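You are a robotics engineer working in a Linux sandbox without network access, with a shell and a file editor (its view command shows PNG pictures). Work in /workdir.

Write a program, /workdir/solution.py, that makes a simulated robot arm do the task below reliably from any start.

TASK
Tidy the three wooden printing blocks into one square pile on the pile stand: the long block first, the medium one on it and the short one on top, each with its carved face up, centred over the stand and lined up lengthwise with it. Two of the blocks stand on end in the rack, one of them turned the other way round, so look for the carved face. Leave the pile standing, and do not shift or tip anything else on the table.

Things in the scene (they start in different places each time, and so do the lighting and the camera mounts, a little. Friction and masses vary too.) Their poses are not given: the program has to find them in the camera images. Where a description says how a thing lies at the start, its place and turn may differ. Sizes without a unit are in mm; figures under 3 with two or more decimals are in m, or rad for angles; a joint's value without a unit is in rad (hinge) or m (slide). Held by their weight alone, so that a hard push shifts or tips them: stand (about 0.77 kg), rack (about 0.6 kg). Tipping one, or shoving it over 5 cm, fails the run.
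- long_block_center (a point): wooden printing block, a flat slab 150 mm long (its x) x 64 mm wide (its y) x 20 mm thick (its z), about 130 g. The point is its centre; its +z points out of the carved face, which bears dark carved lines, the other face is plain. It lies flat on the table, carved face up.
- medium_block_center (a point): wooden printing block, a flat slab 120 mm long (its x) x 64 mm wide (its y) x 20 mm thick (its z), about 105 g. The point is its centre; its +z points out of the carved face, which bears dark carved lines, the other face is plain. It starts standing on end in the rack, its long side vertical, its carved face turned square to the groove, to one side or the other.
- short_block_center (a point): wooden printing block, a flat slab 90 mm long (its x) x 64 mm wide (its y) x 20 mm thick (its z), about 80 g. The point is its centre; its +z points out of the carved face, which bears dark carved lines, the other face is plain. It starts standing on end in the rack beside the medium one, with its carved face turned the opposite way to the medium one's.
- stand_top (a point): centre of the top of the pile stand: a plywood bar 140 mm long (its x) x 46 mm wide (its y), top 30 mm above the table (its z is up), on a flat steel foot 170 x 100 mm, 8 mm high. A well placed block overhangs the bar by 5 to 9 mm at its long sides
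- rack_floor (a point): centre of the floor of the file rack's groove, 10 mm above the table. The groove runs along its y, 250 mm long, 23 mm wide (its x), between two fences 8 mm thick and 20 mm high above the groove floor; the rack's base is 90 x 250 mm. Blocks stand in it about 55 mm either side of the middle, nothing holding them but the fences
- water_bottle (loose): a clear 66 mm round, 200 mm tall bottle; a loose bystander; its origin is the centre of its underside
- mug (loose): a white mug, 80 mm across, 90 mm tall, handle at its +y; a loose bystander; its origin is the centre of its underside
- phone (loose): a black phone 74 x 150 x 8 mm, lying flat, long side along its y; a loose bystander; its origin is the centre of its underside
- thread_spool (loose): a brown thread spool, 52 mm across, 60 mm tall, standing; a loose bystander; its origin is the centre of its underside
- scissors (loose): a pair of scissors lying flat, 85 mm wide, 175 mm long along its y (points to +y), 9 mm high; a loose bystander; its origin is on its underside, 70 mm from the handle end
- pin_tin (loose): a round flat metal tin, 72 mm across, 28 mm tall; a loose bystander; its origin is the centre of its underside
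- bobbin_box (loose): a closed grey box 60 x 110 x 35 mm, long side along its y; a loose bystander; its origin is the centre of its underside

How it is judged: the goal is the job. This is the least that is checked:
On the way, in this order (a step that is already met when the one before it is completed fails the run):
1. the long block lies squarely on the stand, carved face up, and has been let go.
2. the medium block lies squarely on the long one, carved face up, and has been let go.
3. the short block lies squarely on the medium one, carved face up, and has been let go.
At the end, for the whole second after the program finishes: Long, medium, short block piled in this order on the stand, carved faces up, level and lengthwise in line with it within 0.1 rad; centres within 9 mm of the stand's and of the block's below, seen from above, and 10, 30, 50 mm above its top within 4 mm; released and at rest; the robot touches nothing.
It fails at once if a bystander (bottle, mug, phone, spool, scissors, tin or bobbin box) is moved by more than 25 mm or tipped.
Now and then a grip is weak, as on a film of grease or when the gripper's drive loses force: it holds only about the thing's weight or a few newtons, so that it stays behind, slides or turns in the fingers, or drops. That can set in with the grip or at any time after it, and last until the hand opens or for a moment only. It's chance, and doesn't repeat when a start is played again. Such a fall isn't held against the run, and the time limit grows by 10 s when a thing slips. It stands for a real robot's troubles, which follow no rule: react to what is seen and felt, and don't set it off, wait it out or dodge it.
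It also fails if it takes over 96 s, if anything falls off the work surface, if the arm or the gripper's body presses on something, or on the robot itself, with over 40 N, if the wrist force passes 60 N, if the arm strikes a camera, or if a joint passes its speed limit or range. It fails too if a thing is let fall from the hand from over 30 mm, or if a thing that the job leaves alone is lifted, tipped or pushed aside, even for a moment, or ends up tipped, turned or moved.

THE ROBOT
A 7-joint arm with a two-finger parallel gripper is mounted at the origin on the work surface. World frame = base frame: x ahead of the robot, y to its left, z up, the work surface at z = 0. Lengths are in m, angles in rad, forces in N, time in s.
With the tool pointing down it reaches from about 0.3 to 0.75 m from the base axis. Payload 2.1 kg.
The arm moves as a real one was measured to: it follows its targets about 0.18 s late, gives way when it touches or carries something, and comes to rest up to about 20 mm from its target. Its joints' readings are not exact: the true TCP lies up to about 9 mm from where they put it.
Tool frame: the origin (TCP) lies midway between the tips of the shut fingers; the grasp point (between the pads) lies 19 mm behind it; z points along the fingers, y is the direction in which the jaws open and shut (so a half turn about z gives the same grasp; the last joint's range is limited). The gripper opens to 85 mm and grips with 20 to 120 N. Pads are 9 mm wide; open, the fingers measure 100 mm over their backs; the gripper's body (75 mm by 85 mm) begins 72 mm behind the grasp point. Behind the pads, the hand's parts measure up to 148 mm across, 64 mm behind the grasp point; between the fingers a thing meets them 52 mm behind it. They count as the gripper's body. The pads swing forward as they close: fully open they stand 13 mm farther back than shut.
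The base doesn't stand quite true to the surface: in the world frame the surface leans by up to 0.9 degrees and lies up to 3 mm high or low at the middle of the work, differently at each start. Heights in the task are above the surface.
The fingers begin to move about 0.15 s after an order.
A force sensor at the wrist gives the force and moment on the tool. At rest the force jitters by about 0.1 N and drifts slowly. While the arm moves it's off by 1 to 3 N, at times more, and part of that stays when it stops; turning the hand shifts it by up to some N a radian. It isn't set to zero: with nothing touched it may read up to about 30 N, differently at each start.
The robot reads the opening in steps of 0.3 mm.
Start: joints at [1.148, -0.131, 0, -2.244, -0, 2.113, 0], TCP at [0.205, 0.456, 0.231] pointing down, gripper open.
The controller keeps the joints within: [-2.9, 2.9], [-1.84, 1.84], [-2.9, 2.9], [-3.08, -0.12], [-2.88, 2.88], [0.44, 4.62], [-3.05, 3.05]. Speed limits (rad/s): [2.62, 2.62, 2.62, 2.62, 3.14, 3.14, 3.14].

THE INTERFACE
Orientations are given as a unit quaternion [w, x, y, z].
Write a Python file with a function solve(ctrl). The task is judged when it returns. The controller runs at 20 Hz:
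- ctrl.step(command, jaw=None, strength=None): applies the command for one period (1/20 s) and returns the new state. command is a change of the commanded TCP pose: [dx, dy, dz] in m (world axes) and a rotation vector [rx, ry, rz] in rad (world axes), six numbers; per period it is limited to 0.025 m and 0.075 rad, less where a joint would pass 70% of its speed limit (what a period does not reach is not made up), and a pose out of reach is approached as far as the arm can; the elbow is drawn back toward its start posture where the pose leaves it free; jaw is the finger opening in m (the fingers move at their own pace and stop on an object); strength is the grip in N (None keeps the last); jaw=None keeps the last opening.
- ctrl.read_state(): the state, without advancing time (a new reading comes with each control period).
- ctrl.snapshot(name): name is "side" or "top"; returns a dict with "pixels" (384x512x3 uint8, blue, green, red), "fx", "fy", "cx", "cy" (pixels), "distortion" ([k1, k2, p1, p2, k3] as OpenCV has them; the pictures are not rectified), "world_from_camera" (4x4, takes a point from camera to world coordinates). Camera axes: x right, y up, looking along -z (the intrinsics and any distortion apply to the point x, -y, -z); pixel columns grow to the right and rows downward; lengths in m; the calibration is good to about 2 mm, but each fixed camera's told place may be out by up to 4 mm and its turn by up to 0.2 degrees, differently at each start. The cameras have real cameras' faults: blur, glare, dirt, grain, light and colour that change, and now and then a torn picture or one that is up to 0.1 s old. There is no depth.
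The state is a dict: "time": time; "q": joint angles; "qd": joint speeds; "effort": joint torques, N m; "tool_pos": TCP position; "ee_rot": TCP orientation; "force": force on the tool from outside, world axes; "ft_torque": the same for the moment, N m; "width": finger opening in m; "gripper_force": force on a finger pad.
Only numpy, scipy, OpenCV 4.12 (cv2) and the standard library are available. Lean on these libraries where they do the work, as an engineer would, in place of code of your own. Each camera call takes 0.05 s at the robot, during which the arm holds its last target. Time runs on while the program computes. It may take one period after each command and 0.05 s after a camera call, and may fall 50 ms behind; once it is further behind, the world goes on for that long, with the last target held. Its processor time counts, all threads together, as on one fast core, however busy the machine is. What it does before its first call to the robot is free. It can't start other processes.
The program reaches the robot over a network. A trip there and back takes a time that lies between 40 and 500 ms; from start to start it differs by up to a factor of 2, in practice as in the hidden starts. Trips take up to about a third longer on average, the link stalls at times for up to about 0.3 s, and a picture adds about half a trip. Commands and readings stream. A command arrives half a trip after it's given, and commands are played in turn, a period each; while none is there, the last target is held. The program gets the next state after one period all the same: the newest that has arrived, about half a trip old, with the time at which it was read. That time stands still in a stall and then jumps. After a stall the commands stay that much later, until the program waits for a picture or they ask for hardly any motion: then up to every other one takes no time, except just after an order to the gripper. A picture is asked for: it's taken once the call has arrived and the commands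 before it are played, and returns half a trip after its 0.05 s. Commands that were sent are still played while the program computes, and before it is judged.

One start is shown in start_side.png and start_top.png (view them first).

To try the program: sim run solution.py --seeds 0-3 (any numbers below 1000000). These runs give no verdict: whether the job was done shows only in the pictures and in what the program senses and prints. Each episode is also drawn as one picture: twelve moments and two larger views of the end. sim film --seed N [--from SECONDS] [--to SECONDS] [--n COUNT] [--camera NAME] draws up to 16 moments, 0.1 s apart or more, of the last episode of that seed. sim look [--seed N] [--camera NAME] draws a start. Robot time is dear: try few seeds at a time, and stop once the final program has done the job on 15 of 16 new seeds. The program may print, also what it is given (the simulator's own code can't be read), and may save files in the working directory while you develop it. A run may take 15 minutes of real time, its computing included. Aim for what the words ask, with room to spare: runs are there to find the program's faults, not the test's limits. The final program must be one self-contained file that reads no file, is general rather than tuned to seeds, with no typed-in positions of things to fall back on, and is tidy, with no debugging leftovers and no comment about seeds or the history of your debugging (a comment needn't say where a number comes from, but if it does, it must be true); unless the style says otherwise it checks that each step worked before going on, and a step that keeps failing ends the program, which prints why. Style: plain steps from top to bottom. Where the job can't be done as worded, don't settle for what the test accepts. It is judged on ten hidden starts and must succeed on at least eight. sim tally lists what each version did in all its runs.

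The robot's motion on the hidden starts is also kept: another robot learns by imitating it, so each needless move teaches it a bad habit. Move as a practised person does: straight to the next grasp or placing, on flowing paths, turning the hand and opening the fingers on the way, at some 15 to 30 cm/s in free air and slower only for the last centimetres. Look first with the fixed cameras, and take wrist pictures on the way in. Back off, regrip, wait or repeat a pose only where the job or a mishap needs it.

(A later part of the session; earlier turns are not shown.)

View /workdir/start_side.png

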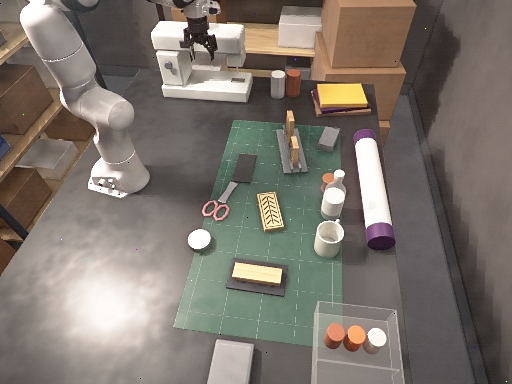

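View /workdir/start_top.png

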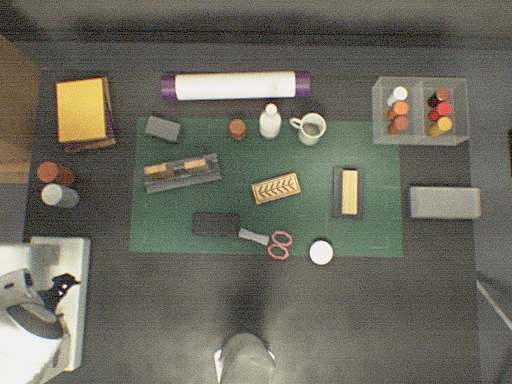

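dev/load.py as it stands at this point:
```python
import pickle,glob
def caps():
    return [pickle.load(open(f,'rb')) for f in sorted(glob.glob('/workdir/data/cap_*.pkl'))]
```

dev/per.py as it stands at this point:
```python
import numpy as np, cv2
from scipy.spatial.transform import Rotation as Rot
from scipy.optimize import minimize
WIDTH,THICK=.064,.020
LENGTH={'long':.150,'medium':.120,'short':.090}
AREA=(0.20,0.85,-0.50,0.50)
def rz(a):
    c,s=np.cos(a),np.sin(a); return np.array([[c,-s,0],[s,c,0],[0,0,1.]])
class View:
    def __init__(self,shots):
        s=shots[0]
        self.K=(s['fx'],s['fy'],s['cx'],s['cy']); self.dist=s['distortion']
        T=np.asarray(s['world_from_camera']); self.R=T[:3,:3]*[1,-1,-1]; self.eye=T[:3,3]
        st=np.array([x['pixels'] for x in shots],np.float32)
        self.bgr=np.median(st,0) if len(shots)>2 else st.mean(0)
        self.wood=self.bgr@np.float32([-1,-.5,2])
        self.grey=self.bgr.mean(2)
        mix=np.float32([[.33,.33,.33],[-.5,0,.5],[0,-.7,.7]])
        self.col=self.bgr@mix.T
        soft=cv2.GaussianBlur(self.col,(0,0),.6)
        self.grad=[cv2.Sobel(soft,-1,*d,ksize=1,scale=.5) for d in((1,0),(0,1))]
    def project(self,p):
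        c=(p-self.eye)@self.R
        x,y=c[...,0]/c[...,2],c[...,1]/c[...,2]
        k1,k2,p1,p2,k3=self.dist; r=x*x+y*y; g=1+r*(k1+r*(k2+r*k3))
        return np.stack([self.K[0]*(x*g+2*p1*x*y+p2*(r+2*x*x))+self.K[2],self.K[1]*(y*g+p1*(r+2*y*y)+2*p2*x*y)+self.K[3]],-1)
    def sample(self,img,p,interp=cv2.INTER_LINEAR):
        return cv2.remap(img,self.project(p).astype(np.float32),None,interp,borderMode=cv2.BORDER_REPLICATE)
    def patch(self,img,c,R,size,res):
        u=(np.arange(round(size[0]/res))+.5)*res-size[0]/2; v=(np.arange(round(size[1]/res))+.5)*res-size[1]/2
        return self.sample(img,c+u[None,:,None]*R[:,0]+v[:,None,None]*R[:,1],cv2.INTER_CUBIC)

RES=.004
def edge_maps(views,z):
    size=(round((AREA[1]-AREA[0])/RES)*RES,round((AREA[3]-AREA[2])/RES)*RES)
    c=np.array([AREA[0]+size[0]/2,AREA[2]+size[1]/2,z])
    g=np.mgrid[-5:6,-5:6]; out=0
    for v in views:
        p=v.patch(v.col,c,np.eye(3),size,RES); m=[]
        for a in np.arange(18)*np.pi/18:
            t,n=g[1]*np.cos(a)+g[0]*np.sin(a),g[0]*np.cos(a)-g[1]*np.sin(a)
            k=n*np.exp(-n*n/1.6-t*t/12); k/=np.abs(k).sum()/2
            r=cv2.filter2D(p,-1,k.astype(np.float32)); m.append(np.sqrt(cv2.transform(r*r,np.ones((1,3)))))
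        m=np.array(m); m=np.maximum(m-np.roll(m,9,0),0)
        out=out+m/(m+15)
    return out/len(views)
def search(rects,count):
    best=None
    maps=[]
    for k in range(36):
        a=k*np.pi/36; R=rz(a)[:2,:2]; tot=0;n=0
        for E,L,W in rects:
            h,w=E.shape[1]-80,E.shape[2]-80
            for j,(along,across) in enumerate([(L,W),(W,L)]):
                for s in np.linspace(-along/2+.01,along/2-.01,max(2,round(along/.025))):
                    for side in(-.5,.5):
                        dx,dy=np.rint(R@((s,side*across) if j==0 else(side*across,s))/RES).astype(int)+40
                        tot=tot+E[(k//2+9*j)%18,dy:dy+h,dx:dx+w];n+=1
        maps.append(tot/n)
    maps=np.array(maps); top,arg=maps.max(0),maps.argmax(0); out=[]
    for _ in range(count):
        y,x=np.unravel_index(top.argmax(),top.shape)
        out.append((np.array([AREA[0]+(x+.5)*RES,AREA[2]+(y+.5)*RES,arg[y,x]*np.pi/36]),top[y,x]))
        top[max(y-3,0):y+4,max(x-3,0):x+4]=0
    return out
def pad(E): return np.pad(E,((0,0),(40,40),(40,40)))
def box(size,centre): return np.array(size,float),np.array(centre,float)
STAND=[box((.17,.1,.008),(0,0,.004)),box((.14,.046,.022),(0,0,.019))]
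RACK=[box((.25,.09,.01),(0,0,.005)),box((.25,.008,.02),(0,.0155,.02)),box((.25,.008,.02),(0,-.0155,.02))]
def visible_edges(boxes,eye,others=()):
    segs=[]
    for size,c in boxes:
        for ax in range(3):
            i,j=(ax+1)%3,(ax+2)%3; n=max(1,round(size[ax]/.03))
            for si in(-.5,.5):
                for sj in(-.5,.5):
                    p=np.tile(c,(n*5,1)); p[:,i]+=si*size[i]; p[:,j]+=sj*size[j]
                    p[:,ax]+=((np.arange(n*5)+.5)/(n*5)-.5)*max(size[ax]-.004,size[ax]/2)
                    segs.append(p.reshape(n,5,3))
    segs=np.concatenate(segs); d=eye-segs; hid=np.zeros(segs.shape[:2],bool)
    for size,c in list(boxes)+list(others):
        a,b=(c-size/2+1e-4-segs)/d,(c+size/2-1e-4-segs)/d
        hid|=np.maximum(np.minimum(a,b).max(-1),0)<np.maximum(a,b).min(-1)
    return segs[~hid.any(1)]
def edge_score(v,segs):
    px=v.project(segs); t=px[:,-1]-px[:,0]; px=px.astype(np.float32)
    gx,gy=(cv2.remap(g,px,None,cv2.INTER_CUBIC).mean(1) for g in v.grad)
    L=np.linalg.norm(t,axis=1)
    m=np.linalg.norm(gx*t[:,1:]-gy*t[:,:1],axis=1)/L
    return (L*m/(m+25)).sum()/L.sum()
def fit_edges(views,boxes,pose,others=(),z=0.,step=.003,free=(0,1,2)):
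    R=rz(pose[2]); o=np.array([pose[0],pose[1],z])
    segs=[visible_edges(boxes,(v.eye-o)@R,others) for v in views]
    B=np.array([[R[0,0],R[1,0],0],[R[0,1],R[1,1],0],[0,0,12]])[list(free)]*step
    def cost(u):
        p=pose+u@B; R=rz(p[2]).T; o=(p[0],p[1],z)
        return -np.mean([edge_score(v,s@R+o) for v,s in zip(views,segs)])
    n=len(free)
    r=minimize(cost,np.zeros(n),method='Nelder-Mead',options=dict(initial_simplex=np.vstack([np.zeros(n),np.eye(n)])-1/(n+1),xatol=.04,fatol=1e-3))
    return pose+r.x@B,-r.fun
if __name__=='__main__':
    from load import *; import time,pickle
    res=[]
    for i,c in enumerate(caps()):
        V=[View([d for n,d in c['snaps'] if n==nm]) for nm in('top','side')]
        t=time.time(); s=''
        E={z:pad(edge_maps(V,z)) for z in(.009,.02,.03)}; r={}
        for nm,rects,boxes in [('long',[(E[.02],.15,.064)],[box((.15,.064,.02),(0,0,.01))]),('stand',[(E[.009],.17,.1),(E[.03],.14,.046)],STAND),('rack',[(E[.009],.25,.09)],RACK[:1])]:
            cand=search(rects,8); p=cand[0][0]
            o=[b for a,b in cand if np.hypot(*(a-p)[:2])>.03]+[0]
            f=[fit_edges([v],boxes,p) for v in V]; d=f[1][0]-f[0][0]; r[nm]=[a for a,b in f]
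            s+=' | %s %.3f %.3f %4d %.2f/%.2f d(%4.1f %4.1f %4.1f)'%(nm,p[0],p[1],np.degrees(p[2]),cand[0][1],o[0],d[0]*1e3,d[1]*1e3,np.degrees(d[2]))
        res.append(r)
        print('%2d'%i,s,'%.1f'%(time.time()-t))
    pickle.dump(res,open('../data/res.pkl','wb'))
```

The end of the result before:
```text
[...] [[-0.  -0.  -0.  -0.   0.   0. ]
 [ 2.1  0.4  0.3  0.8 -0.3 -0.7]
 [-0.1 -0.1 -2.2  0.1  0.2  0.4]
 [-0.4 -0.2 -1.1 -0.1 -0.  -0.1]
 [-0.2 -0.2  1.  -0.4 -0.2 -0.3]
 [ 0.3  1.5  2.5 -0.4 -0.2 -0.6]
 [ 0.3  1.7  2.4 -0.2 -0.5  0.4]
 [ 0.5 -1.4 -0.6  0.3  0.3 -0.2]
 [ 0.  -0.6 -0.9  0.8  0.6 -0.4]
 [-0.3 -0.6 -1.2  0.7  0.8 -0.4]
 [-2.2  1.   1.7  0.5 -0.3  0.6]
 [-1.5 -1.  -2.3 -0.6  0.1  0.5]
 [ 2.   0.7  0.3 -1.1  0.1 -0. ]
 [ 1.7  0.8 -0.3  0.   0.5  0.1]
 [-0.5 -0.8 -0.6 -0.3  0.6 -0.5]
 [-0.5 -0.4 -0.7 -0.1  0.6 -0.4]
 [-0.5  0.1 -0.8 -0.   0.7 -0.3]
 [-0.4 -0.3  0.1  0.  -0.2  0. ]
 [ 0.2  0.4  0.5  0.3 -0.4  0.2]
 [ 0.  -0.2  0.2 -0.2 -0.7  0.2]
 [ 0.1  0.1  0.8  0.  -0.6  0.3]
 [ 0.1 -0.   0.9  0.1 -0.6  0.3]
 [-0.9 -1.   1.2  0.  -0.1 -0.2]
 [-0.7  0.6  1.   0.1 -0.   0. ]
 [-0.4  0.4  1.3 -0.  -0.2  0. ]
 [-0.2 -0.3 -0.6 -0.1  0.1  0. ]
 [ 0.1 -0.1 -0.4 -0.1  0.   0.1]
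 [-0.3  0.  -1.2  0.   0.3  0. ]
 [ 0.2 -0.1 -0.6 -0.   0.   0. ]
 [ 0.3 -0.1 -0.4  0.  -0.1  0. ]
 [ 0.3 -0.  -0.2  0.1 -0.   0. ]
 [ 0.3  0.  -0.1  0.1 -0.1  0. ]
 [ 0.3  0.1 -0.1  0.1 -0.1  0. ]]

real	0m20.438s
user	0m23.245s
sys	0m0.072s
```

```bash
cd /workdir; cat > solution.py <<'E'
"""Pile the long, medium and short printing blocks on the stand, carved faces up.

A block that stands in the rack is gripped across its width with the hand leaning over its
carved face, so that one quarter turn about the jaw axis lays it face up. Each block is
measured against the stand in the cameras just above the pile, then lowered until it touches.

A pose is a pair (position, rotation matrix). Things are located in the cameras' frame, with
the table at z = 0; Arm.offset is the step from the robot's own readings to that frame.
"""
from collections import deque, namedtuple
from functools import lru_cache

import cv2
import numpy as np
from scipy.interpolate import BSpline
from scipy.ndimage import gaussian_filter1d, maximum_filter1d
from scipy.optimize import minimize
from scipy.spatial.transform import Rotation

Pose = namedtuple("Pose", "p R")
UP = np.array([0.0, 0.0, 1.0])

# The things. A box is (size, centre); the rack's x runs along its groove here.
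LENGTH = {"long": 0.150, "medium": 0.120, "short": 0.090}
WIDTH, THICK = 0.064, 0.020
STAND_TOP, RACK_FLOOR, RACK_SLOT = 0.030, 0.010, 0.055
STAND = [((0.170, 0.100, 0.008), (0, 0, 0.004)), ((0.140, 0.046, 0.022), (0, 0, 0.019))]
RACK = [((0.250, 0.090, 0.010), (0, 0, 0.005)),
        ((0.250, 0.008, 0.020), (0, 0.0155, 0.020)), ((0.250, 0.008, 0.020), (0, -0.0155, 0.020))]

# The hand.
OPEN, GRIP_FORCE = 0.085, 70.0
TIP_BACK = 0.0066       # the fingertips stand this far behind the TCP when they hold a block
TIP_CLEAR = 0.0035      # they stop this far short of the block's underside
THROAT = 0.055          # how far a block may reach in behind the fingertips
LEAN_IN = np.radians(26)  # the hand's lean when it points back toward the base


class Mishap(Exception):
    """A step went wrong in a way that another try may mend."""


class GiveUp(Exception):
    """The job cannot be finished."""


# ---------------------------------------------------------------- geometry

def turn(vector):
    return cv2.Rodrigues(np.asarray(vector, float))[0]


def turn_vector(R):
    return Rotation.from_matrix(R).as_rotvec()


def compose(a, b):
    return Pose(a.p + a.R @ b.p, a.R @ b.R)


def inverse(a):
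    return Pose(-a.R.T @ a.p, a.R.T)


def moved(pose, step):
    return Pose(pose.p + step, pose.R)


def level(x, y, z, yaw):
    return Pose(np.array([x, y, z]), turn(UP * yaw))


def heading(v):
    return np.arctan2(v[1], v[0])


def outward(p):
    return np.array([p[0], p[1], 0.0]) / np.hypot(p[0], p[1])


def smoothstep(u):
    u = np.clip(u, 0, 1)
    return u * u * (3 - 2 * u)


def slab(name):
    return [((LENGTH[name], WIDTH, THICK), (0, 0, 0))]


# ---------------------------------------------------------------- cameras

class View:
    """The mean of some pictures from one camera, with the camera's model."""

    def __init__(self, shots, shift):
        shot = shots[0]
        self.focal = np.array([shot["fx"], shot["fy"]])
        self.centre = np.array([shot["cx"], shot["cy"]])
        self.distortion = shot["distortion"]
        place = np.asarray(shot["world_from_camera"])
        self.R, self.eye = place[:3, :3] * [1, -1, -1], place[:3, 3] + shift
        bgr = np.mean([s["pixels"] for s in shots], axis=0, dtype=np.float32)
        # Brightness, red against blue, red against green.
        self.colour = cv2.transform(bgr, np.array([[.33, .33, .33], [-.5, 0, .5], [0, -.7, .7]]))
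        self.grey = self.colour[..., 0].copy()
        soft = cv2.GaussianBlur(self.colour, (0, 0), 0.6)
        self.slopes = [cv2.Sobel(soft, -1, *d, ksize=1, scale=0.5) for d in ((1, 0), (0, 1))]

    def project(self, points):
        c = (points - self.eye) @ self.R
        x, y = c[..., 0] / c[..., 2], c[..., 1] / c[..., 2]
        k1, k2, p1, p2, k3 = self.distortion
        r = x * x + y * y
        g = 1 + r * (k1 + r * (k2 + r * k3))
        bent = [x * g + 2 * p1 * x * y + p2 * (r + 2 * x * x), y * g + 2 * p2 * x * y + p1 * (r + 2 * y * y)]
        return (np.stack(bent, -1) * self.focal + self.centre).astype(np.float32)

    def sample(self, image, points):
        return cv2.remap(image, self.project(points), None, cv2.INTER_CUBIC, borderMode=cv2.BORDER_REPLICATE)

    def clear(self, points, balls):
        """Which points are not hidden behind any of the balls (rows of x, y, z, radius)."""
        rays = points - self.eye
        rays /= np.linalg.norm(rays, axis=-1, keepdims=True)
        centres = balls[:, :3] - self.eye
        return ((centres ** 2).sum(1) - (rays @ centres.T) ** 2 > balls[:, 3] ** 2).all(-1)


class Cameras:
    NAMES = ("top", "side")

    def __init__(self, ctrl):
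        self.ctrl = ctrl
        self.shifts = np.zeros((2, 3))

    def look(self, count=1):
        shots = [[self.ctrl.snapshot(name) for name in self.NAMES] for _ in range(count)]
        return [View(s, shift) for s, shift in zip(zip(*shots), self.shifts)]

    def align(self, views, steps):
        """Shift the cameras' told places, in these views and in all later ones."""
        self.shifts += steps
        for view, step in zip(views, steps):
            view.eye = view.eye + step


def grid(pose, size, cell):
    """Points that cover a rectangle about the pose, in its xy plane."""
    u, v = ((np.arange(n) - (n - 1) / 2) * cell for n in np.rint(np.array(size) / cell).astype(int))
    return pose.p + u[None, :, None] * pose.R[:, 0] + v[:, None, None] * pose.R[:, 1]


def blend(top, side):
    """One place from two: the side camera mistakes the table's height for y."""
    return top + (side - top) * [0.5, 0.15, 0.5]


# ---------------------------------------------------------------- finding things by their edges

CELL, RIM = 0.004, 40
WORK_MIDDLE, WORK_SIZE = (0.52, 0.0), (0.56, 1.04)  # the part of the table within reach


def work_grid(z, cell=CELL):
    return grid(level(*WORK_MIDDLE, z, 0), WORK_SIZE, cell)


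def edge_maps(views, z):
    """Strength of straight edges in the plane at height z, for 18 directions."""
    y, x = np.mgrid[-5:6, -5:6]
    total = 0
    for view in views:
        plane, maps = view.sample(view.colour, work_grid(z)), []
        for a in np.arange(18) * np.pi / 18:
            along, across = x * np.cos(a) + y * np.sin(a), y * np.cos(a) - x * np.sin(a)
            kernel = across * np.exp(-across ** 2 / 1.6 - along ** 2 / 12)
            step = cv2.filter2D(plane, -1, 2 * kernel / np.abs(kernel).sum())
            maps.append(np.sqrt(cv2.transform(step * step, np.ones((1, 3)))))
        strength = np.maximum(np.array(maps) - np.roll(maps, 9, 0), 0)
        total = total + strength / (strength + 15)
    return np.pad(total / len(views), ((0, 0), (RIM, RIM), (RIM, RIM)))


def search_outlines(outlines, count):
    """The best (score, pose) of concentric rectangles, each (edge maps, length, width)."""
    places = work_grid(0.0)
    rows, columns = places.shape[:2]
    scores = []
    for k in range(36):
        R, votes = turn(UP * k * np.pi / 36)[:2, :2], []
        for maps, length, width in outlines:
            for j, (along, across) in enumerate([(length, width), (width, length)]):
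                for s in np.linspace(0.01 - along / 2, along / 2 - 0.01, max(2, round(along / 0.025))):
                    for t in (-across / 2, across / 2):
                        x, y = np.rint(R @ ((t, s) if j else (s, t)) / CELL).astype(int) + RIM
                        votes.append(maps[(k // 2 + 9 * j) % 18, y:y + rows, x:x + columns])
        scores.append(sum(votes) / len(votes))
    best, angle, found = np.max(scores, 0), np.argmax(scores, 0), []
    for _ in range(count):
        y, x = np.unravel_index(best.argmax(), best.shape)
        found.append((best[y, x], level(*places[y, x], angle[y, x] * np.pi / 36)))
        best[max(y - 5, 0):y + 6, max(x - 5, 0):x + 6] = 0
    return found


def visible_edges(view, pose, boxes, others=()):
    """Short pieces (five points each) of the boxes' edges that the camera sees."""
    pieces = []
    for size, centre in boxes:
        for axis in range(3):
            n = max(1, round(size[axis] / 0.03))
            along = ((np.arange(5 * n) + 0.5) / (5 * n) - 0.5) * (size[axis] - 0.004)
            for a, b in ((-.5, -.5), (-.5, .5), (.5, -.5), (.5, .5)):
                line = np.roll([0, a, b], axis) * size + centre + np.outer(along, np.eye(3)[axis])
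                pieces.append(line.reshape(n, 5, 3))
    pieces = np.concatenate(pieces)
    rays = (view.eye - pose.p) @ pose.R - pieces
    hidden = np.zeros(pieces.shape[:2], bool)
    for size, centre in [*boxes, *others]:
        half = np.array(size) / 2 - 1e-4
        a, b = (centre - half - pieces) / rays, (centre + half - pieces) / rays
        hidden |= np.maximum(np.minimum(a, b).max(-1), 0) < np.maximum(a, b).min(-1)
    return pieces[~hidden.any(1)]


def edge_score(view, pose, pieces):
    """How well the pieces lie on edges in the picture, from 0 to 1."""
    pixels = view.project(pieces @ pose.R.T + pose.p)
    run = pixels[:, -1] - pixels[:, 0]
    gx, gy = (cv2.remap(s, pixels, None, cv2.INTER_CUBIC).mean(1) for s in view.slopes)
    length = np.linalg.norm(run, axis=1) + 1e-6
    contrast = np.linalg.norm(gx * run[:, 1:] - gy * run[:, :1], axis=1) / length
    return float((length * contrast / (contrast + 25)).sum() / length.sum())


def climb(score, steps):
    """Maximise score(x) from x = 0, with first steps of the given sizes: (score, x)."""
    n = len(steps)
    simplex = np.vstack([np.zeros(n), np.eye(n)]) - 1 / (n + 1)
    best = minimize(lambda u: -score(u * steps), np.zeros(n), method="Nelder-Mead",
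                    options=dict(initial_simplex=simplex, xatol=0.04, fatol=1e-3))
    return -best.fun, best.x * steps


def nudged(pose, x):
    """The pose slid by x[0], x[1] in its own plane and turned in it by x[2]."""
    return compose(pose, level(x[0], x[1], 0, x[2]))


def fit_level(view, pose, boxes):
    """Refine the place and yaw of boxes on the table. Bright tops bloom, so the last box may swell."""
    pieces = visible_edges(view, pose, boxes)
    size, centre = boxes[-1]
    tops = np.array([c[2] + s[2] / 2 for s, c in boxes])
    pieces = pieces[(np.abs(pieces[:, :, 2, None] - tops) < 1e-6).all(1).any(1)]
    swell = (pieces[..., 2:] > tops[-1] - 1e-6) * pieces * [2 / size[0], 2 / size[1], 0]
    _, x = climb(lambda x: edge_score(view, nudged(pose, x), pieces + x[3] * swell) - 4000 * x[3] ** 2,
                 [0.003, 0.003, 0.035, 0.001])
    return nudged(pose, x)


def mean_pose(top, side):
    return Pose(blend(top.p, side.p), turn(turn_vector(side.R @ top.R.T) / 2) @ top.R)


# ---------------------------------------------------------------- finding blocks by their carving

MM = 0.001


@lru_cache
def carving(name):
    """The carved face as the cameras blur it, at 1 mm a pixel: a border, a stem and leaves."""
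    length = LENGTH[name] / MM
    x, y, _ = np.moveaxis(grid(level(0, 0, 0, 0), (length - 4, WIDTH / MM - 4), 1.0), -1, 0)
    y = np.abs(y)
    lines = np.abs(np.maximum(np.abs(x) - (length / 2 - 6), y - 26)) < 1.1
    lines |= (y < 1.1) & (np.abs(x) < length / 2 - 15)
    leaves = {"long": 6, "medium": 4, "short": 3}[name]
    for middle in np.linspace(25 - length / 2, length / 2 - 25, leaves):
        along, across = (x - middle + y - 12.5) / 2 ** 0.5, (x - middle - y + 12.5) / 2 ** 0.5
        lines |= (np.abs(along) < 11) & (np.abs(across) < 1.8)
    return cv2.GaussianBlur(lines.astype(np.float32), (0, 0), 1.5)


def dark_lines(view, face, size):
    """Thin dark lines in the plane of the face, freed of shading."""
    grey = np.maximum(view.sample(view.grey, grid(face, size, MM)), 0) + 10
    ground = cv2.morphologyEx(grey, cv2.MORPH_CLOSE, cv2.getStructuringElement(cv2.MORPH_ELLIPSE, (11, 11)))
    return 1 - grey / ground


def match_carving(view, name, block, reach, balls=None, angles=(0.0,)):
    """Slide and turn the block in its own plane until the carving fits: (correlation, pose)."""
    size = np.array(carving(name).shape[::-1]) * MM
    face = moved(block, block.R[:, 2] * THICK / 2)
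    seen = np.ones(carving(name).shape, np.float32)
    if balls is not None:
        seen = cv2.resize(view.clear(grid(face, size, 4 * MM), balls).astype(np.float32), seen.shape[::-1]).round()
    if seen.mean() < 0.3:
        return 0.0, block
    best = (-1.0,)
    for angle in angles:
        lines = dark_lines(view, nudged(face, (0, 0, angle)), size + 2 * reach)
        for pattern in (carving(name), carving(name)[:, ::-1].copy()):
            fit = np.nan_to_num(cv2.matchTemplate(lines, pattern, cv2.TM_CCOEFF_NORMED, mask=seen), posinf=0)
            _, score, _, at = cv2.minMaxLoc(fit)
            if score > best[0]:
                best = (score, angle, at, lines, pattern)
    _, angle, at, lines, pattern = best
    start = np.array(at) - round(reach / MM)
    v, u = np.nonzero(seen[::2, ::2])
    wanted = pattern[2 * v, 2 * u]
    points = np.c_[2 * u, 2 * v] - (np.array(pattern.shape[::-1]) - 1) / 2

    def correlation(x):
        where = points @ turn(UP * x[2])[:2, :2].T + start + x[:2] + (np.array(lines.shape[::-1]) - 1) / 2
        found = cv2.remap(lines, where[None].astype(np.float32), None, cv2.INTER_LINEAR)[0]
        return np.corrcoef(found + 1e-6 * wanted, wanted)[0, 1]

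    score, x = climb(correlation, [1.5, 1.5, 0.03])
    return score, nudged(nudged(block, (0, 0, angle)), (*(start + x[:2]) * MM, x[2]))


MATCH = 0.45  # the least correlation that counts as a carved face


def sight_block(views, name, block, reach, balls=None):
    """(view, pose) for each camera that finds the carved face near the expected pose."""
    fits = [(view, *match_carving(view, name, block, reach, balls)) for view in views]
    note(f"  sight {name}", [(round(s, 2), np.round((p.p - block.p) @ block.R * 1e3, 1)[:2].tolist(), round(np.degrees(turn_vector(block.R.T @ p.R)[2]), 1)) for _, s, p in fits])
    return [(view, pose) for view, score, pose in fits if score > MATCH]


def triangulate(sightings, block, doubt):
    """The block's centre from the cameras' rays and its expected pose, doubted along its axes."""
    weight = block.R @ np.diag(np.array(doubt) ** -2.0) @ block.R.T
    pull = np.zeros(3)
    for view, pose in sightings:
        ray = (pose.p - view.eye) / np.linalg.norm(pose.p - view.eye)
        across = (np.eye(3) - np.outer(ray, ray)) / 0.001 ** 2
        weight, pull = weight + across, pull + across @ (pose.p - block.p)
    return block.p + np.linalg.solve(weight, pull)


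# ---------------------------------------------------------------- the first look

def in_rack(name, slot):
    return (WIDTH, THICK, LENGTH[name]), (slot, 0, RACK_FLOOR + LENGTH[name] / 2)


def find_slot(views, racks, name, slots, others):
    """The best (score, place along the groove) of a standing block."""
    scores = 0
    for view, rack, trust in zip(views, racks, (0.75, 0.25)):
        pieces = visible_edges(view, rack, [in_rack(name, slots.mean())], RACK + others)
        scores += trust * np.array([edge_score(view, rack, pieces + (s - slots.mean(), 0, 0)) for s in slots])
    return scores.max(), slots[scores.argmax()]


def standing_pose(rack, name, slot, facing):
    """A block on end in the rack, its carved face toward the rack's y (facing 1) or -y (-1)."""
    axes = np.array([[0, facing, 0], [0, 0, facing], [1, 0, 0]], float)
    return compose(rack, Pose(np.array(in_rack(name, slot)[1]), axes))


def medium_facing(views, racks, slots):
    """Evidence that the medium block's carved face looks toward the rack's y, not -y.

    Each camera sees the carved face of one block and the plain face of the other, both in the
    same light and at a slant; the carved one is the rougher."""
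    evidence = 0.0
    for view, rack in zip(views, racks):
        side = np.sign((view.eye - rack.p) @ rack.R[:, 1])
        roughness, pixels = {}, []
        for name, slot in slots.items():
            block = standing_pose(rack, name, slot, side)
            middle = block.p + block.R[:, 2] * THICK / 2 + UP * 0.008
            points = grid(Pose(middle, block.R), (0.6 * (LENGTH[name] - 0.02), WIDTH - 0.016), MM)
            grey = view.sample(view.grey, points)
            # Runs of constant depth below the face's outline, so that the outline itself adds nothing.
            runs = grey if view is views[1] else grey.T
            roughness[name] = (runs - gaussian_filter1d(runs, 6, axis=1)).std() + 0.5
            pixels.append(cv2.contourArea(view.project(points[[0, 0, -1, -1], [0, -1, -1, 0]])))
        weight = min(1.0, min(pixels) / 40) ** 2
        note("  faces", side, {k: round(float(v), 1) for k, v in roughness.items()}, np.round(pixels))
        evidence += side * weight * np.log(roughness["medium"] / roughness["short"])
    return evidence


def survey(cameras):
    """Find the stand, the rack and the three blocks."""
    views = cameras.look(3)
    low, high = edge_maps(views, 0.009), edge_maps(views, STAND_TOP)

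    score, stand = search_outlines([(low, *STAND[0][0][:2]), (high, *STAND[1][0][:2])], 1)[0]
    if score < 0.3:
        raise Mishap("the stand is not to be seen")
    stands = [fit_level(view, stand, STAND) for view in views]
    stand = mean_pose(*stands)
    cameras.align(views, np.array([stand.p - s.p for s in stands]))

    fits = []
    for _, guess in search_outlines([(edge_maps(views, THICK), LENGTH["long"], WIDTH)], 4):
        fits.append([match_carving(view, "long", moved(guess, UP * THICK / 2), 0.008) for view in views])
    (top_score, top), (side_score, side) = max(fits, key=lambda fit: fit[0][0] + fit[1][0])
    note("  long", round(top_score, 2), round(side_score, 2), np.round((side.p - top.p) * 1e3, 1))
    if max(top_score, side_score) < MATCH:
        raise Mishap("the long block is not to be seen")
    blocks = {"long": mean_pose(top if top_score > MATCH else side, side if side_score > MATCH else top)}

    fits = []
    for _, guess in search_outlines([(low, *RACK[0][0][:2])], 3):
        if guess.R[:, 1] @ guess.p > 0:
            guess = nudged(guess, (0, 0, np.pi))
        racks = [fit_level(view, guess, RACK[:1]) for view in views]
        for side in (-RACK_SLOT, RACK_SLOT):
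            play = np.arange(-12, 13) * MM
            medium = find_slot(views, racks, "medium", side + play, [in_rack("short", -side)])
            short = find_slot(views, racks, "short", play - side, [in_rack("medium", side)])
            fits.append(((medium[0] + short[0]) / 2, racks, {"medium": medium[1], "short": short[1]}))
    score, racks, slots = max(fits, key=lambda fit: fit[0])
    note("  rack", np.round(sorted(f[0] for f in fits), 2), np.round((racks[1].p - racks[0].p) * 1e3, 1))
    if score < 0.25:
        raise Mishap("the blocks in the rack are not to be seen")
    rack = mean_pose(*racks)
    evidence = medium_facing(views, racks, slots)
    note("  evidence", round(evidence, 2))
    facing = 1 if evidence > 0.15 else -1
    blocks["medium"] = standing_pose(rack, "medium", slots["medium"], facing)
    blocks["short"] = standing_pose(rack, "short", slots["short"], -facing)
    return stand, rack, blocks


# ---------------------------------------------------------------- the arm

PERIOD = 0.05
START = np.array([1.148, -0.131, 0, -2.244, 0, 2.113, 0])
LINKS = [(0, .333, 0), (0, 0, -1), (0, .316, 1), (.0825, 0, 1), (-.0825, .384, -1), (0, 0, 1), (.088, 0, 1)]
TOOL = 0.298426
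LOWEST = np.array([-2.9, -1.84, -2.9, -3.08, -2.88, 0.44, -3.05])
HIGHEST = np.array([2.9, 1.84, 2.9, -0.12, 2.88, 4.62, 3.05])
JOINT_SPEED = 0.5 * np.array([2.62] * 4 + [3.14] * 3)
# The arm's stiffness, dry friction and standing load, fitted to logged motion.
JOINT_STIFFNESS = np.diag([40.0, 30, 50, 25, 35, 25, 10])
TOOL_STIFFNESS = np.diag([90.0] * 3 + [3.4] * 3)
FRICTION = np.array([0.42, 0.63, 0.29, 1.09, 0.68, 0.53, 0.24])
SAG = np.array([0.0, 0.69, 0, -0.09, 0, 0.28, 0])
SPEED, TURN_SPEED, RAMP_TIME = 0.28, 1.1, 0.4


def chain(q):
    """The seven joint frames (4x4) of the arm, from its link lengths and quarter twists."""
    frames, T = [], np.eye(4)
    for (a, d, twist), c, s in zip(LINKS, np.cos(q), np.sin(q)):
        k = 1 - abs(twist)
        T = T @ np.array([[c, -s, 0, a], [s * k, c * k, -twist, -twist * d],
                          [s * twist, c * twist, k, k * d], [0, 0, 0, 1]])
        frames.append(T)
    return np.array(frames)


def kinematics(q):
    """The TCP pose and its Jacobian."""
    frames = chain(q)
    axes, origins = frames[:, :3, 2], frames[:, :3, 3]
    p = origins[-1] + TOOL * axes[-1]
    return Pose(p, frames[-1, :3, :3]), np.vstack([np.cross(axes, p - origins).T, axes.T])


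def gap(target, pose):
    return np.r_[target.p - pose.p, turn_vector(target.R @ pose.R.T)]


def follow(q, target, elbow_pull=0.036):
    """The joints that the controller picks for a nearby target, and the Jacobian there."""
    pull = np.eye(7)[2] * -elbow_pull * q[2]
    for _ in range(2):
        pose, J = kinematics(q)
        q = q + pull + J.T @ np.linalg.solve(J @ J.T + 1e-4 * np.eye(6), gap(target, pose) - J @ pull)
        pull = np.zeros(7)
    return q, J


def to_polar(pose):
    """Bearing, radius and height; the hand's outward lean, sideways lean and spin."""
    bearing = heading(pose.p)
    pitch, side, spin = Rotation.from_matrix(turn(-UP * bearing) @ pose.R * [1, -1, -1]).as_euler("YXZ")
    return np.array([bearing, np.hypot(*pose.p[:2]), pose.p[2], -pitch, side, spin])


def from_polar(c):
    R = turn(UP * c[0]) @ turn([0, -c[3], 0]) @ turn([c[4], 0, 0]) @ turn(UP * c[5])
    return Pose(np.array([c[1] * np.cos(c[0]), c[1] * np.sin(c[0]), c[2]]), R * [1, -1, -1])


def wrist_bend(path):
    """Joint 6 less half a turn, along a polar path, for a hand that leans in the arm's plane."""
    radius, height, lean = path[:, 1:4].T
    r = radius - TOOL * np.sin(lean) - 0.088 * np.cos(lean)
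    z = height + TOOL * np.cos(lean) - 0.088 * np.sin(lean) - 0.333
    upper, fore, span = np.hypot(0.316, 0.0825), np.hypot(0.384, 0.0825), np.hypot(r, z)
    corner = np.arccos(np.clip((fore ** 2 + span ** 2 - upper ** 2) / (2 * fore * span), -1, 1))
    return lean + corner - np.arctan2(z, r) + np.arctan2(0.0825, 0.384) - np.pi / 2


def curve(poses):
    """A smooth polar path from the first pose to the last, drawn toward those between."""
    points = np.array([to_polar(pose) for pose in poses])
    degree = min(2, len(points) - 1)
    knots = np.r_[[0] * degree, np.linspace(0, 1, len(points) - degree + 1), [1] * degree]
    path = BSpline(knots, points, degree)(np.linspace(0, 1, 14 * len(points)))
    # Where the hand comes into line with the forearm it must not lean sideways, or the wrist flips.
    bend = wrist_bend(path)
    if bend[0] * bend[-1] < 0:
        path[:, 4] = sum(path[i, 4] * smoothstep((bend / bend[i] - 0.15) / 0.85) for i in (0, -1))
    return path


class Arm:
    """Leads the TCP along smooth paths, making up for the joints' friction and sag."""

    def __init__(self, ctrl):
        self.ctrl = ctrl
        self.state = ctrl.read_state()
        self.q = START.copy()
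        self.goal = self.sent = kinematics(START)[0]
        self.offset = np.zeros(3)
        self.rub = np.zeros(7)
        self.lead = np.zeros(6)
        self.trim = np.zeros(6)
        self.error = np.zeros(6)
        self.load = 0.0
        self.goals = deque([self.goal] * 9, 9)
        self.forces = deque([self.state["force"]] * 12, 12)

    def reading(self):
        return Pose(np.array(self.state["tool_pos"]),
                    Rotation.from_quat(self.state["ee_rot"], scalar_first=True).as_matrix())

    def pose(self):
        return moved(self.reading(), self.offset)

    def aim(self):
        return moved(self.goal, self.offset)

    def balls(self):
        """Balls that cover the hand and the arm, to tell what they hide from a camera."""
        tool, joints = self.pose(), chain(self.state["q"])[:, :3, 3] + self.offset
        y = self.state["width"] / 2 + 0.004
        hand = [(0, s * y, -back, 0.010) for s in (-1, 1) for back in np.arange(0.01, 0.07, 0.01)]
        hand += [(0, s * 0.042, -back, 0.028) for s in (-1, 1) for back in (0.085, 0.11)]
        hand += [(0, 0, -back, 0.052) for back in (0.125, 0.16, 0.2, 0.25)]
        balls = [(*(tool.p + tool.R @ ball[:3]), ball[3]) for ball in hand]
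        for a, b in zip(joints[1:], joints[2:]):
            balls += [(*p, 0.075) for p in np.linspace(a, b, 6)]
        return np.array(balls)

    def step(self, goal, steer=True, **gripper):
        """One period toward a goal in the robot's own frame."""
        self.goal = goal
        self.goals.append(goal)
        q, J = follow(self.q, Pose(goal.p + self.trim[:3], turn(self.trim[3:]) @ goal.R))
        self.rub = np.clip(self.rub + np.clip((q - self.q) / 0.002, -0.7, 0.7), -1, 1)
        self.q = q
        torque = 0.9 * FRICTION * self.rub - SAG + J[2] * self.load
        self.lead = J @ np.linalg.solve(JOINT_STIFFNESS + J.T @ TOOL_STIFFNESS @ J, torque)
        extra = self.lead + self.trim
        command = Pose(goal.p + extra[:3], turn(extra[3:]) @ goal.R)
        change = gap(command, self.sent)
        change /= max(1, np.linalg.norm(change[:3]) / 0.024, np.linalg.norm(change[3:]) / 0.073)
        self.sent = Pose(self.sent.p + change[:3], turn(change[3:]) @ self.sent.R)
        before, self.state = self.state, self.ctrl.step(change, **gripper)
        if self.state["time"] <= before["time"]:
            return
        self.forces.append(self.state["force"])
        # The arm runs some periods late, so only its distance from the recent path is an error.
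        tool, scale = self.reading(), np.array([1, 1, 1, 0.2, 0.2, 0.2])
        gaps = np.array([gap(g, tool) for g in list(self.goals)[:-3]])
        gaps = np.concatenate([np.linspace(a, b, 12) for a, b in zip(gaps, gaps[1:])])
        self.error = gaps[np.linalg.norm(gaps * scale, axis=1).argmin()]
        if steer:
            pace = np.linalg.norm((gaps[-1] - gaps[0]) * scale) / (5 * PERIOD)
            slack = 0.0006 / scale
            self.trim += 0.11 / (1 + (pace / 0.1) ** 2) * (self.error - np.clip(self.error, -slack, slack))

    def push(self):
        """The force that has come onto the hand in the last half second."""
        return self.forces[-1] - np.median(list(self.forces)[:6], axis=0)

    def wait(self, periods, steer=True, **gripper):
        for _ in range(periods):
            self.step(self.goal, steer, **gripper)
            gripper = {}

    def settle(self, tolerance):
        for _ in range(40):
            self.wait(1)
            miss = gap(self.goal, self.reading())
            if np.linalg.norm(miss[:3]) < tolerance and np.linalg.norm(miss[3:]) < 0.03:
                return
        if np.linalg.norm(miss[:3]) > 0.008:
            raise Mishap("the arm did not reach its target")

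    def stop_here(self):
        """Take the place where the hand was stopped as its goal."""
        self.goal = Pose(self.reading().p, self.goal.R)
        self.goals.extend([self.goal] * 9)
        self.q = follow(self.q, Pose(self.goal.p + self.trim[:3], turn(self.trim[3:]) @ self.goal.R), 0)[0]
        self.rub *= 0.5

    def plan(self, poses, leave, arrive):
        """Goals, one a period, along a curve; leave and arrive are (distance, speed) of its slow ends."""
        path = curve([self.goal] + [moved(pose, -self.offset) for pose in poses])
        poses = [from_polar(c) for c in path]
        joints = [self.q]
        for pose in poses:
            joints.append(follow(joints[-1], pose, 0.02)[0])
        joints = np.array(joints[1:])
        if (np.abs(gap(poses[-1], kinematics(joints[-1])[0])).max() > 0.003
                or (joints < LOWEST).any() or (joints > HIGHEST).any()):
            raise Mishap("the path is out of the arm's reach")
        steps = np.array([gap(b, a) for a, b in zip(poses, poses[1:])])
        length = np.linalg.norm(steps[:, :3], axis=1)
        done = np.cumsum(length) - length / 2
        speed = np.full(len(length), SPEED)
        for (zone, slow), distance in ((leave, done), (arrive, length.sum() - done)):
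            speed = np.minimum(speed, np.sqrt(slow ** 2 + 1.2 * np.maximum(distance - zone, 0)))
        joint_time = maximum_filter1d((np.abs(np.diff(joints, axis=0)) / JOINT_SPEED).max(1), 3)
        times = np.max([length / speed, np.linalg.norm(steps[:, 3:], axis=1) / TURN_SPEED, joint_time], 0)
        clock = np.r_[0, np.cumsum(times + 1e-6)]
        ticks = np.r_[np.arange(0, clock[-1], PERIOD), clock[-1]]
        path = np.array([np.interp(ticks, clock, c) for c in path.T]).T
        # A moving average over the ramp time eases the start, the end and every change of pace.
        window = np.hanning(round(RAMP_TIME / PERIOD) + 2)[1:-1]
        path = np.pad(path, ((len(window) - 2, len(window) - 1), (0, 0)), "edge")
        return [from_polar(c) for c in np.array([np.convolve(c, window / window.sum(), "valid") for c in path.T]).T]

    def move(self, poses, leave=(0, SPEED), arrive=(0, SPEED), feel=False, **gripper):
        """Move along a curve. With feel, stop at a touch from below near its end: True if so."""
        goals = self.plan(poses, leave, arrive)
        for goal in goals + [goals[-1]] * 5 * feel:
            self.step(goal, **gripper)
            gripper = {}
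            if self.load and self.state["width"] < WIDTH - 0.008:
                self.brake()
                raise Mishap("the block slipped out of the fingers")
            near = np.linalg.norm(self.reading().p - goals[-1].p) < arrive[0] + 0.012
            if feel and near and self.push()[2] > 2.8:
                self.stop_here()
                return True
            if np.linalg.norm(self.push()) > 12:
                self.stop_here()
                raise Mishap("the hand bumped into something")
        return False

    def brake(self):
        pace = gap(self.goals[-1], self.goals[-2])
        for share in (0.8, 0.6, 0.4, 0.2):
            self.step(Pose(self.goal.p + share * pace[:3], turn(share * pace[3:]) @ self.goal.R))


# ---------------------------------------------------------------- the steps

CRUISE_RADIUS = 0.53    # the hand travels inside this, away from the tall things at the back
HOVER = 0.040


def jaws_tangent(tool):
    """Whether the hand is the way round that keeps the last joint near the middle of its range."""
    return tool.R[:, 1] @ np.cross(UP, tool.p) < 0


def grip_on(name, block):
    """The hand's pose on a block, such that it can lay the block flat with its carved face up."""
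    along, normal = block.R[:, 0], block.R[:, 2]
    if abs(along[2]) < 0.7:
        lean, inset = 0.0, LENGTH[name] / 2
    else:
        along = along * np.sign(along[2])
        lean = np.pi / 2 - LEAN_IN if normal @ outward(block.p) > 0 else LEAN_IN
        inset = min(LENGTH[name] / 2 + 0.002, (THROAT - 0.012 * np.cos(lean)) / np.sin(lean))
    z = -normal * np.cos(lean) - along * np.sin(lean)
    y = np.cross(normal, along)
    tips = block.p + along * (LENGTH[name] / 2 - inset) + normal * (TIP_CLEAR + 0.0045 * np.sin(lean) - THICK / 2)
    tool = Pose(tips + z * TIP_BACK, np.c_[np.cross(y, z), y, z])
    return tool if jaws_tangent(tool) else Pose(tool.p, tool.R * [-1, -1, 1])


def hand_for(block, held):
    """The hand's pose that puts the held block there, or there turned end for end."""
    tool = compose(block, inverse(held))
    return tool if jaws_tangent(tool) else compose(Pose(block.p, turn(UP * np.pi) @ block.R), inverse(held))


def route(start, end, rise, drop, height):
    """Poses that lead straight up by rise, across at the height, and straight down by drop."""
    a, b = to_polar(start), to_polar(end)
    if np.linalg.norm((end.p - start.p)[:2]) < 0.03 and np.linalg.norm(gap(end, start)[3:]) < 0.3:
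        return [moved(end, UP * max(start.p[2] - end.p[2], 0) / 2), end]
    poses = [moved(start, UP * rise * k) for k in (0.7, 1.3) if rise]
    for share, turned in ((0.2, 0.27), (0.5, 0.55), (0.8, 0.85)):
        c = np.r_[(a + (b - a) * share)[:3], (a + (b - a) * turned)[3:]]
        pull = 1.0 if share == 0.5 else 0.6
        c[1] += pull * (np.clip(c[1], CRUISE_RADIUS - 0.1 * np.cos(c[3]) ** 4, CRUISE_RADIUS) - c[1])
        c[2] = max(height, (a[2] + rise) * (1 - share) + (b[2] + drop) * share)
        poses.append(from_polar(c))
    return poses + [moved(end, UP * drop * k) for k in (1.3, 0.7) if drop] + [end]


def pick(arm, name, block, rise):
    """Go to the block and grip it. Returns its pose in the hand."""
    grip = grip_on(name, block)
    top = block.p[2] + np.abs(block.R[2]) @ slab(name)[0][0] / 2
    drop = top - grip.p[2] + 0.02
    if block.p[2] < THICK:
        # On the table, let the open fingertips find its height.
        touch = Pose(grip.p * [1, 1, 0] - UP * 2 * TIP_BACK, grip.R)
        below = moved(touch, -UP * 0.012)
        if not arm.move(route(arm.aim(), below, rise, 0.06, 0.12), (rise, 0.12), (0.024, 0.04), feel=True, jaw=OPEN):
            raise Mishap("the fingers did not find the table")
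        early = arm.pose().p[2] - touch.p[2]
        note("  table touch", round(early * 1e3, 1), arm.error.round(4))
        if early > 0.014:
            raise Mishap("a finger landed on the block")
        arm.offset[2] -= early
        for goal in arm.plan([grip], (0, SPEED), (0, SPEED)):
            arm.step(goal, jaw=0.0, strength=GRIP_FORCE)
    else:
        arm.move(route(arm.aim(), grip, rise, drop, top + 0.03), (rise, 0.12), (0.015, 0.07), jaw=OPEN)
        arm.settle(0.003)
        arm.wait(4, jaw=0.0, strength=GRIP_FORCE)
    for _ in range(20):
        if arm.state["gripper_force"] > 0.5 * GRIP_FORCE:
            break
        arm.wait(1, steer=False)
    note("  grip", round(arm.state["width"] * 1e3, 1), round(arm.state["gripper_force"]), gap(arm.pose(), grip).round(4))
    if abs(arm.state["width"] - WIDTH) > 0.004:
        raise Mishap("the fingers did not close on the block")
    arm.load = 8.5 * LENGTH[name]
    held = compose(inverse(arm.pose()), block)
    # The pads centre the block and square it to themselves.
    pitch = np.arctan2(held.R[0, 2], held.R[2, 2])
    return Pose(held.p * [1, 0, 1], turn([0, pitch, 0]) * [np.sign(held.R[1, 1]), np.sign(held.R[1, 1]), 1])


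def place(arm, cameras, name, held, target):
    """Carry the held block to the target, line it up by sight, set it down and let go."""
    start, hover = arm.aim(), moved(hand_for(target, held), UP * HOVER)
    standing = abs(compose(start, held).R[2, 0]) > 0.7
    rise = 0.028 if standing else 0.015
    height = 0.07 + LENGTH[name] if standing else 0.115
    arm.move(route(start, hover, rise, 0, height), (rise, 0.10))
    arm.settle(0.004)
    arm.wait(2)

    views = cameras.look()
    arm.wait(1)
    block = compose(arm.pose(), held)
    sightings = sight_block(views, name, block, 0.02, arm.balls())
    doubt = (0.01, 0.005, 0.0025) if name == "long" else (0.01, 0.0025, 0.005)
    miss = (triangulate(sightings, block, doubt) - block.p) @ block.R
    note("  hover miss", np.round(miss * 1e3, 1))
    arm.offset += block.R[:, 1] * miss[1]
    held = moved(held, held.R @ (miss * [1, 0, 1]))

    seat = hand_for(target, held)
    way = [moved(seat, UP * HOVER * 0.6), moved(seat, UP * HOVER * 0.2), moved(seat, -UP * 0.012)]
    if not arm.move(way, arrive=(0.022, 0.03), feel=True):
        raise Mishap("the block did not touch the pile")
    note("  seat", gap(arm.pose(), seat).round(4))
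    arm.load = 0.0
    arm.wait(4, steer=False, jaw=OPEN)
    views = cameras.look()
    arm.wait(1, steer=False)
    sight_block(views, name, target, 0.02, arm.balls())


def note(*words):
    print(*words)


def solve(ctrl):
    cv2.setNumThreads(1)
    cameras, arm = Cameras(ctrl), Arm(ctrl)
    stand, rack, blocks = survey(cameras)
    for layer, name in enumerate(LENGTH):
        note(name, arm.state["time"])
        held = pick(arm, name, blocks[name], 0.025 if layer else 0)
        place(arm, cameras, name, held, moved(stand, UP * (STAND_TOP + (layer + 0.5) * THICK)))
    here = arm.aim()
    arm.move([moved(here, UP * 0.04), moved(here, UP * 0.09 - outward(here.p) * 0.03)], (0.02, 0.1))
    arm.wait(4)
    sight_block(cameras.look(), "short", moved(stand, UP * 0.08), 0.02, arm.balls())
E
cat > dev/t_survey.py <<'E'
import sys,time,pickle; sys.path.insert(0,'/workdir')
import solution as S, numpy as np
from load import *
class Fake:
    def __init__(s,c): s.d={n:[d for m,d in c['snaps'] if m==n] for n in('top','side')}; s.i={'top':0,'side':0}
    def snapshot(s,n): s.i[n]+=1; return s.d[n][(s.i[n]-1)%len(s.d[n])]
out=[]
for i,c in enumerate(caps()):
    t=time.time(); print(i); cam=S.Cameras(Fake(c)); r=S.survey(cam); out.append([tuple(r[0]),tuple(r[1]),{k:tuple(v) for k,v in r[2].items()}]); print('  t %.2f'%(time.time()-t),(cam.shifts*1e3).round(1)[:,:2].tolist())
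pickle.dump(out,open('/workdir/data/scenes.pkl','wb'))
E
cd dev; python3 t_survey.py | paste -sd' ' | sed 's/ \([0-9]*\)   long/\n\1 long/g'
```

```text
0   long 0.85 0.91 [0.1 0.7 0. ]   rack [0.23 0.3  0.31 0.32 0.46 0.48] [-0.9  5.2  0. ]   faces 1.0 {'medium': 3.3, 'short': 7.2} [44. 30.]   faces 1.0 {'medium': 1.7, 'short': 14.8} [40. 23.]   evidence -1.14   t 0.46 [[1.7, -1.4], [-1.7, 8.0]]
1 long 0.88 0.89 [0.9 0.5 0. ]   rack [0.18 0.19 0.23 0.26 0.37 0.46] [0.5 1.8 0. ]   faces 1.0 {'medium': 1.8, 'short': 2.8} [66. 45.]   faces 1.0 {'medium': 1.2, 'short': 12.9} [62. 35.]   evidence -2.32   t 0.38 [[-2.7, -0.2], [2.7, 0.9]]
2 long 0.86 0.91 [ 1.9 -2.6  0. ]   rack [0.28 0.3  0.31 0.35 0.43 0.5 ] [-1.1 -0.9  0. ]   faces 1.0 {'medium': 6.1, 'short': 8.3} [45. 30.]   faces 1.0 {'medium': 13.5, 'short': 12.7} [1. 1.]   evidence -0.18   t 0.38 [[-0.5, 0.4], [0.5, -2.3]]
3 long 0.89 0.9 [0.4 0.7 0. ]   rack [0.21 0.25 0.27 0.4  0.44 0.48] [-0.  -0.7  0. ]   faces 1.0 {'medium': 2.6, 'short': 5.2} [67. 45.]   faces 1.0 {'medium': 2.0, 'short': 7.4} [51. 29.]   evidence -1.38   t 0.39 [[0.6, -0.1], [-0.6, 0.8]]
4 long 0.86 0.62 [-3.9  6.1  0. ]   rack [0.19 0.21 0.26 0.34 0.36 0.47] [-4.3  7.7  0. ]   faces 1.0 {'medium': 1.5, 'short': 6.1} [72. 48.]   faces 1.0 {'medium': 1.8, 'short': 16.2} [37. 21.]   evidence -2.02   t 0.38 [[2.6, -0.9], [-2.6, 4.9]]
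5 long 0.83 0.93 [-0.7  0.7  0. ]   rack [0.23 0.24 0.24 0.37 0.4  0.4 ] [-3.2 -0.7  0. ]   faces 1.0 {'medium': 1.9, 'short': 8.7} [69. 46.]   faces 1.0 {'medium': 5.0, 'short': 10.1} [27. 21.]   evidence -1.7   t 0.40 [[1.2, 0.3], [-1.2, -1.6]]
6 long 0.86 0.92 [-0.5  1.3  0. ]   rack [0.21 0.23 0.28 0.28 0.36 0.47] [1.3 0.6 0. ]   faces 1.0 {'medium': 4.5, 'short': 8.2} [63. 43.]   faces 1.0 {'medium': 2.2, 'short': 20.1} [57. 32.]   evidence -2.04   t 0.39 [[1.4, 0.7], [-1.4, -4.0]]
7 long 0.82 0.84 [-2.1  0.3  0. ]   rack [0.16 0.16 0.31 0.32 0.33 0.39] [-3.1 -0.3  0. ]   faces 1.0 {'medium': 4.5, 'short': 7.1} [30. 20.]   faces -1.0 {'medium': 10.7, 'short': 5.2} [17. 13.]   evidence -0.19   t 0.39 [[-2.8, -0.0], [2.8, 0.2]]
8 long 0.91 0.93 [-2.   3.7  0. ]   rack [0.37 0.39 0.39 0.46 0.49 0.5 ] [-1.8  0.2  0. ]   faces 1.0 {'medium': 1.9, 'short': 4.1} [33. 23.]   faces 1.0 {'medium': 2.7, 'short': 9.5} [10.  6.]   evidence -0.27   t 0.39 [[0.6, -0.9], [-0.6, 5.2]]
9 long 0.88 0.77 [-3.1  2.8  0. ]   rack [0.23 0.25 0.27 0.38 0.4  0.47] [-3.8  3.8  0. ]   faces 1.0 {'medium': 1.6, 'short': 6.1} [72. 48.]   faces 1.0 {'medium': 2.4, 'short': 10.9} [26. 15.]   evidence -1.57   t 0.38 [[0.9, 0.2], [-0.9, -0.9]]
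10 long 0.9 0.85 [-1.5  2.   0. ]   rack [0.37 0.37 0.37 0.47 0.49 0.49] [-2.1  2.8  0. ]   faces 1.0 {'medium': 4.1, 'short': 12.6} [38. 26.]   faces 1.0 {'medium': 6.2, 'short': 5.1} [0. 0.]   evidence -0.46   t 0.40 [[-0.3, 0.9], [0.3, -5.3]]
11 long 0.9 0.89 [-1.6  0.6  0. ]   rack [0.11 0.12 0.23 0.23 0.39 0.44] [-2.1 -0.4  0. ]   faces 1.0 {'medium': 4.5, 'short': 5.7} [53. 36.]   faces 1.0 {'medium': 1.0, 'short': 5.2} [48. 27.]   evidence -0.95   t 0.41 [[-2.0, -0.0], [2.0, 0.1]]
12 long 0.8 0.88 [-3.5  1.   0. ]   rack [0.21 0.25 0.26 0.28 0.32 0.39] [-2.6  1.5  0. ]   faces 1.0 {'medium': 0.9, 'short': 5.1} [69. 46.]   faces 1.0 {'medium': 1.6, 'short': 17.9} [43. 34.]   evidence -3.49   t 0.41 [[4.2, -0.1], [-4.2, 0.7]]
13 long 0.85 0.87 [-3.9 -0.9  0. ]   rack [0.18 0.24 0.25 0.25 0.44 0.46] [-4.4 -4.8  0. ]   faces 1.0 {'medium': 2.5, 'short': 6.5} [77. 53.]   faces 1.0 {'medium': 1.2, 'short': 12.2} [58. 33.]   evidence -2.6   t 0.39 [[-0.7, 0.5], [0.7, -2.7]]
14 long 0.87 0.83 [-2.  -3.2  0. ]   rack [0.2  0.23 0.24 0.41 0.48 0.48] [ 1.2 -8.9  0. ]   faces 1.0 {'medium': 2.4, 'short': 4.0} [57. 39.]   faces 1.0 {'medium': 2.1, 'short': 7.2} [42. 24.]   evidence -0.9   t 0.41 [[1.5, -0.2], [-1.5, 1.1]]
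15 long 0.89 0.9 [-1.7 -1.1  0. ]   rack [0.25 0.28 0.29 0.45 0.5  0.5 ] [-1.4 -2.   0. ]   faces 1.0 {'medium': 2.2, 'short': 4.4} [68. 45.]   faces 1.0 {'medium': 1.7, 'short': 8.5} [34. 27.]   evidence -1.42   t 0.39 [[1.2, -0.6], [-1.2, 3.2]]
```

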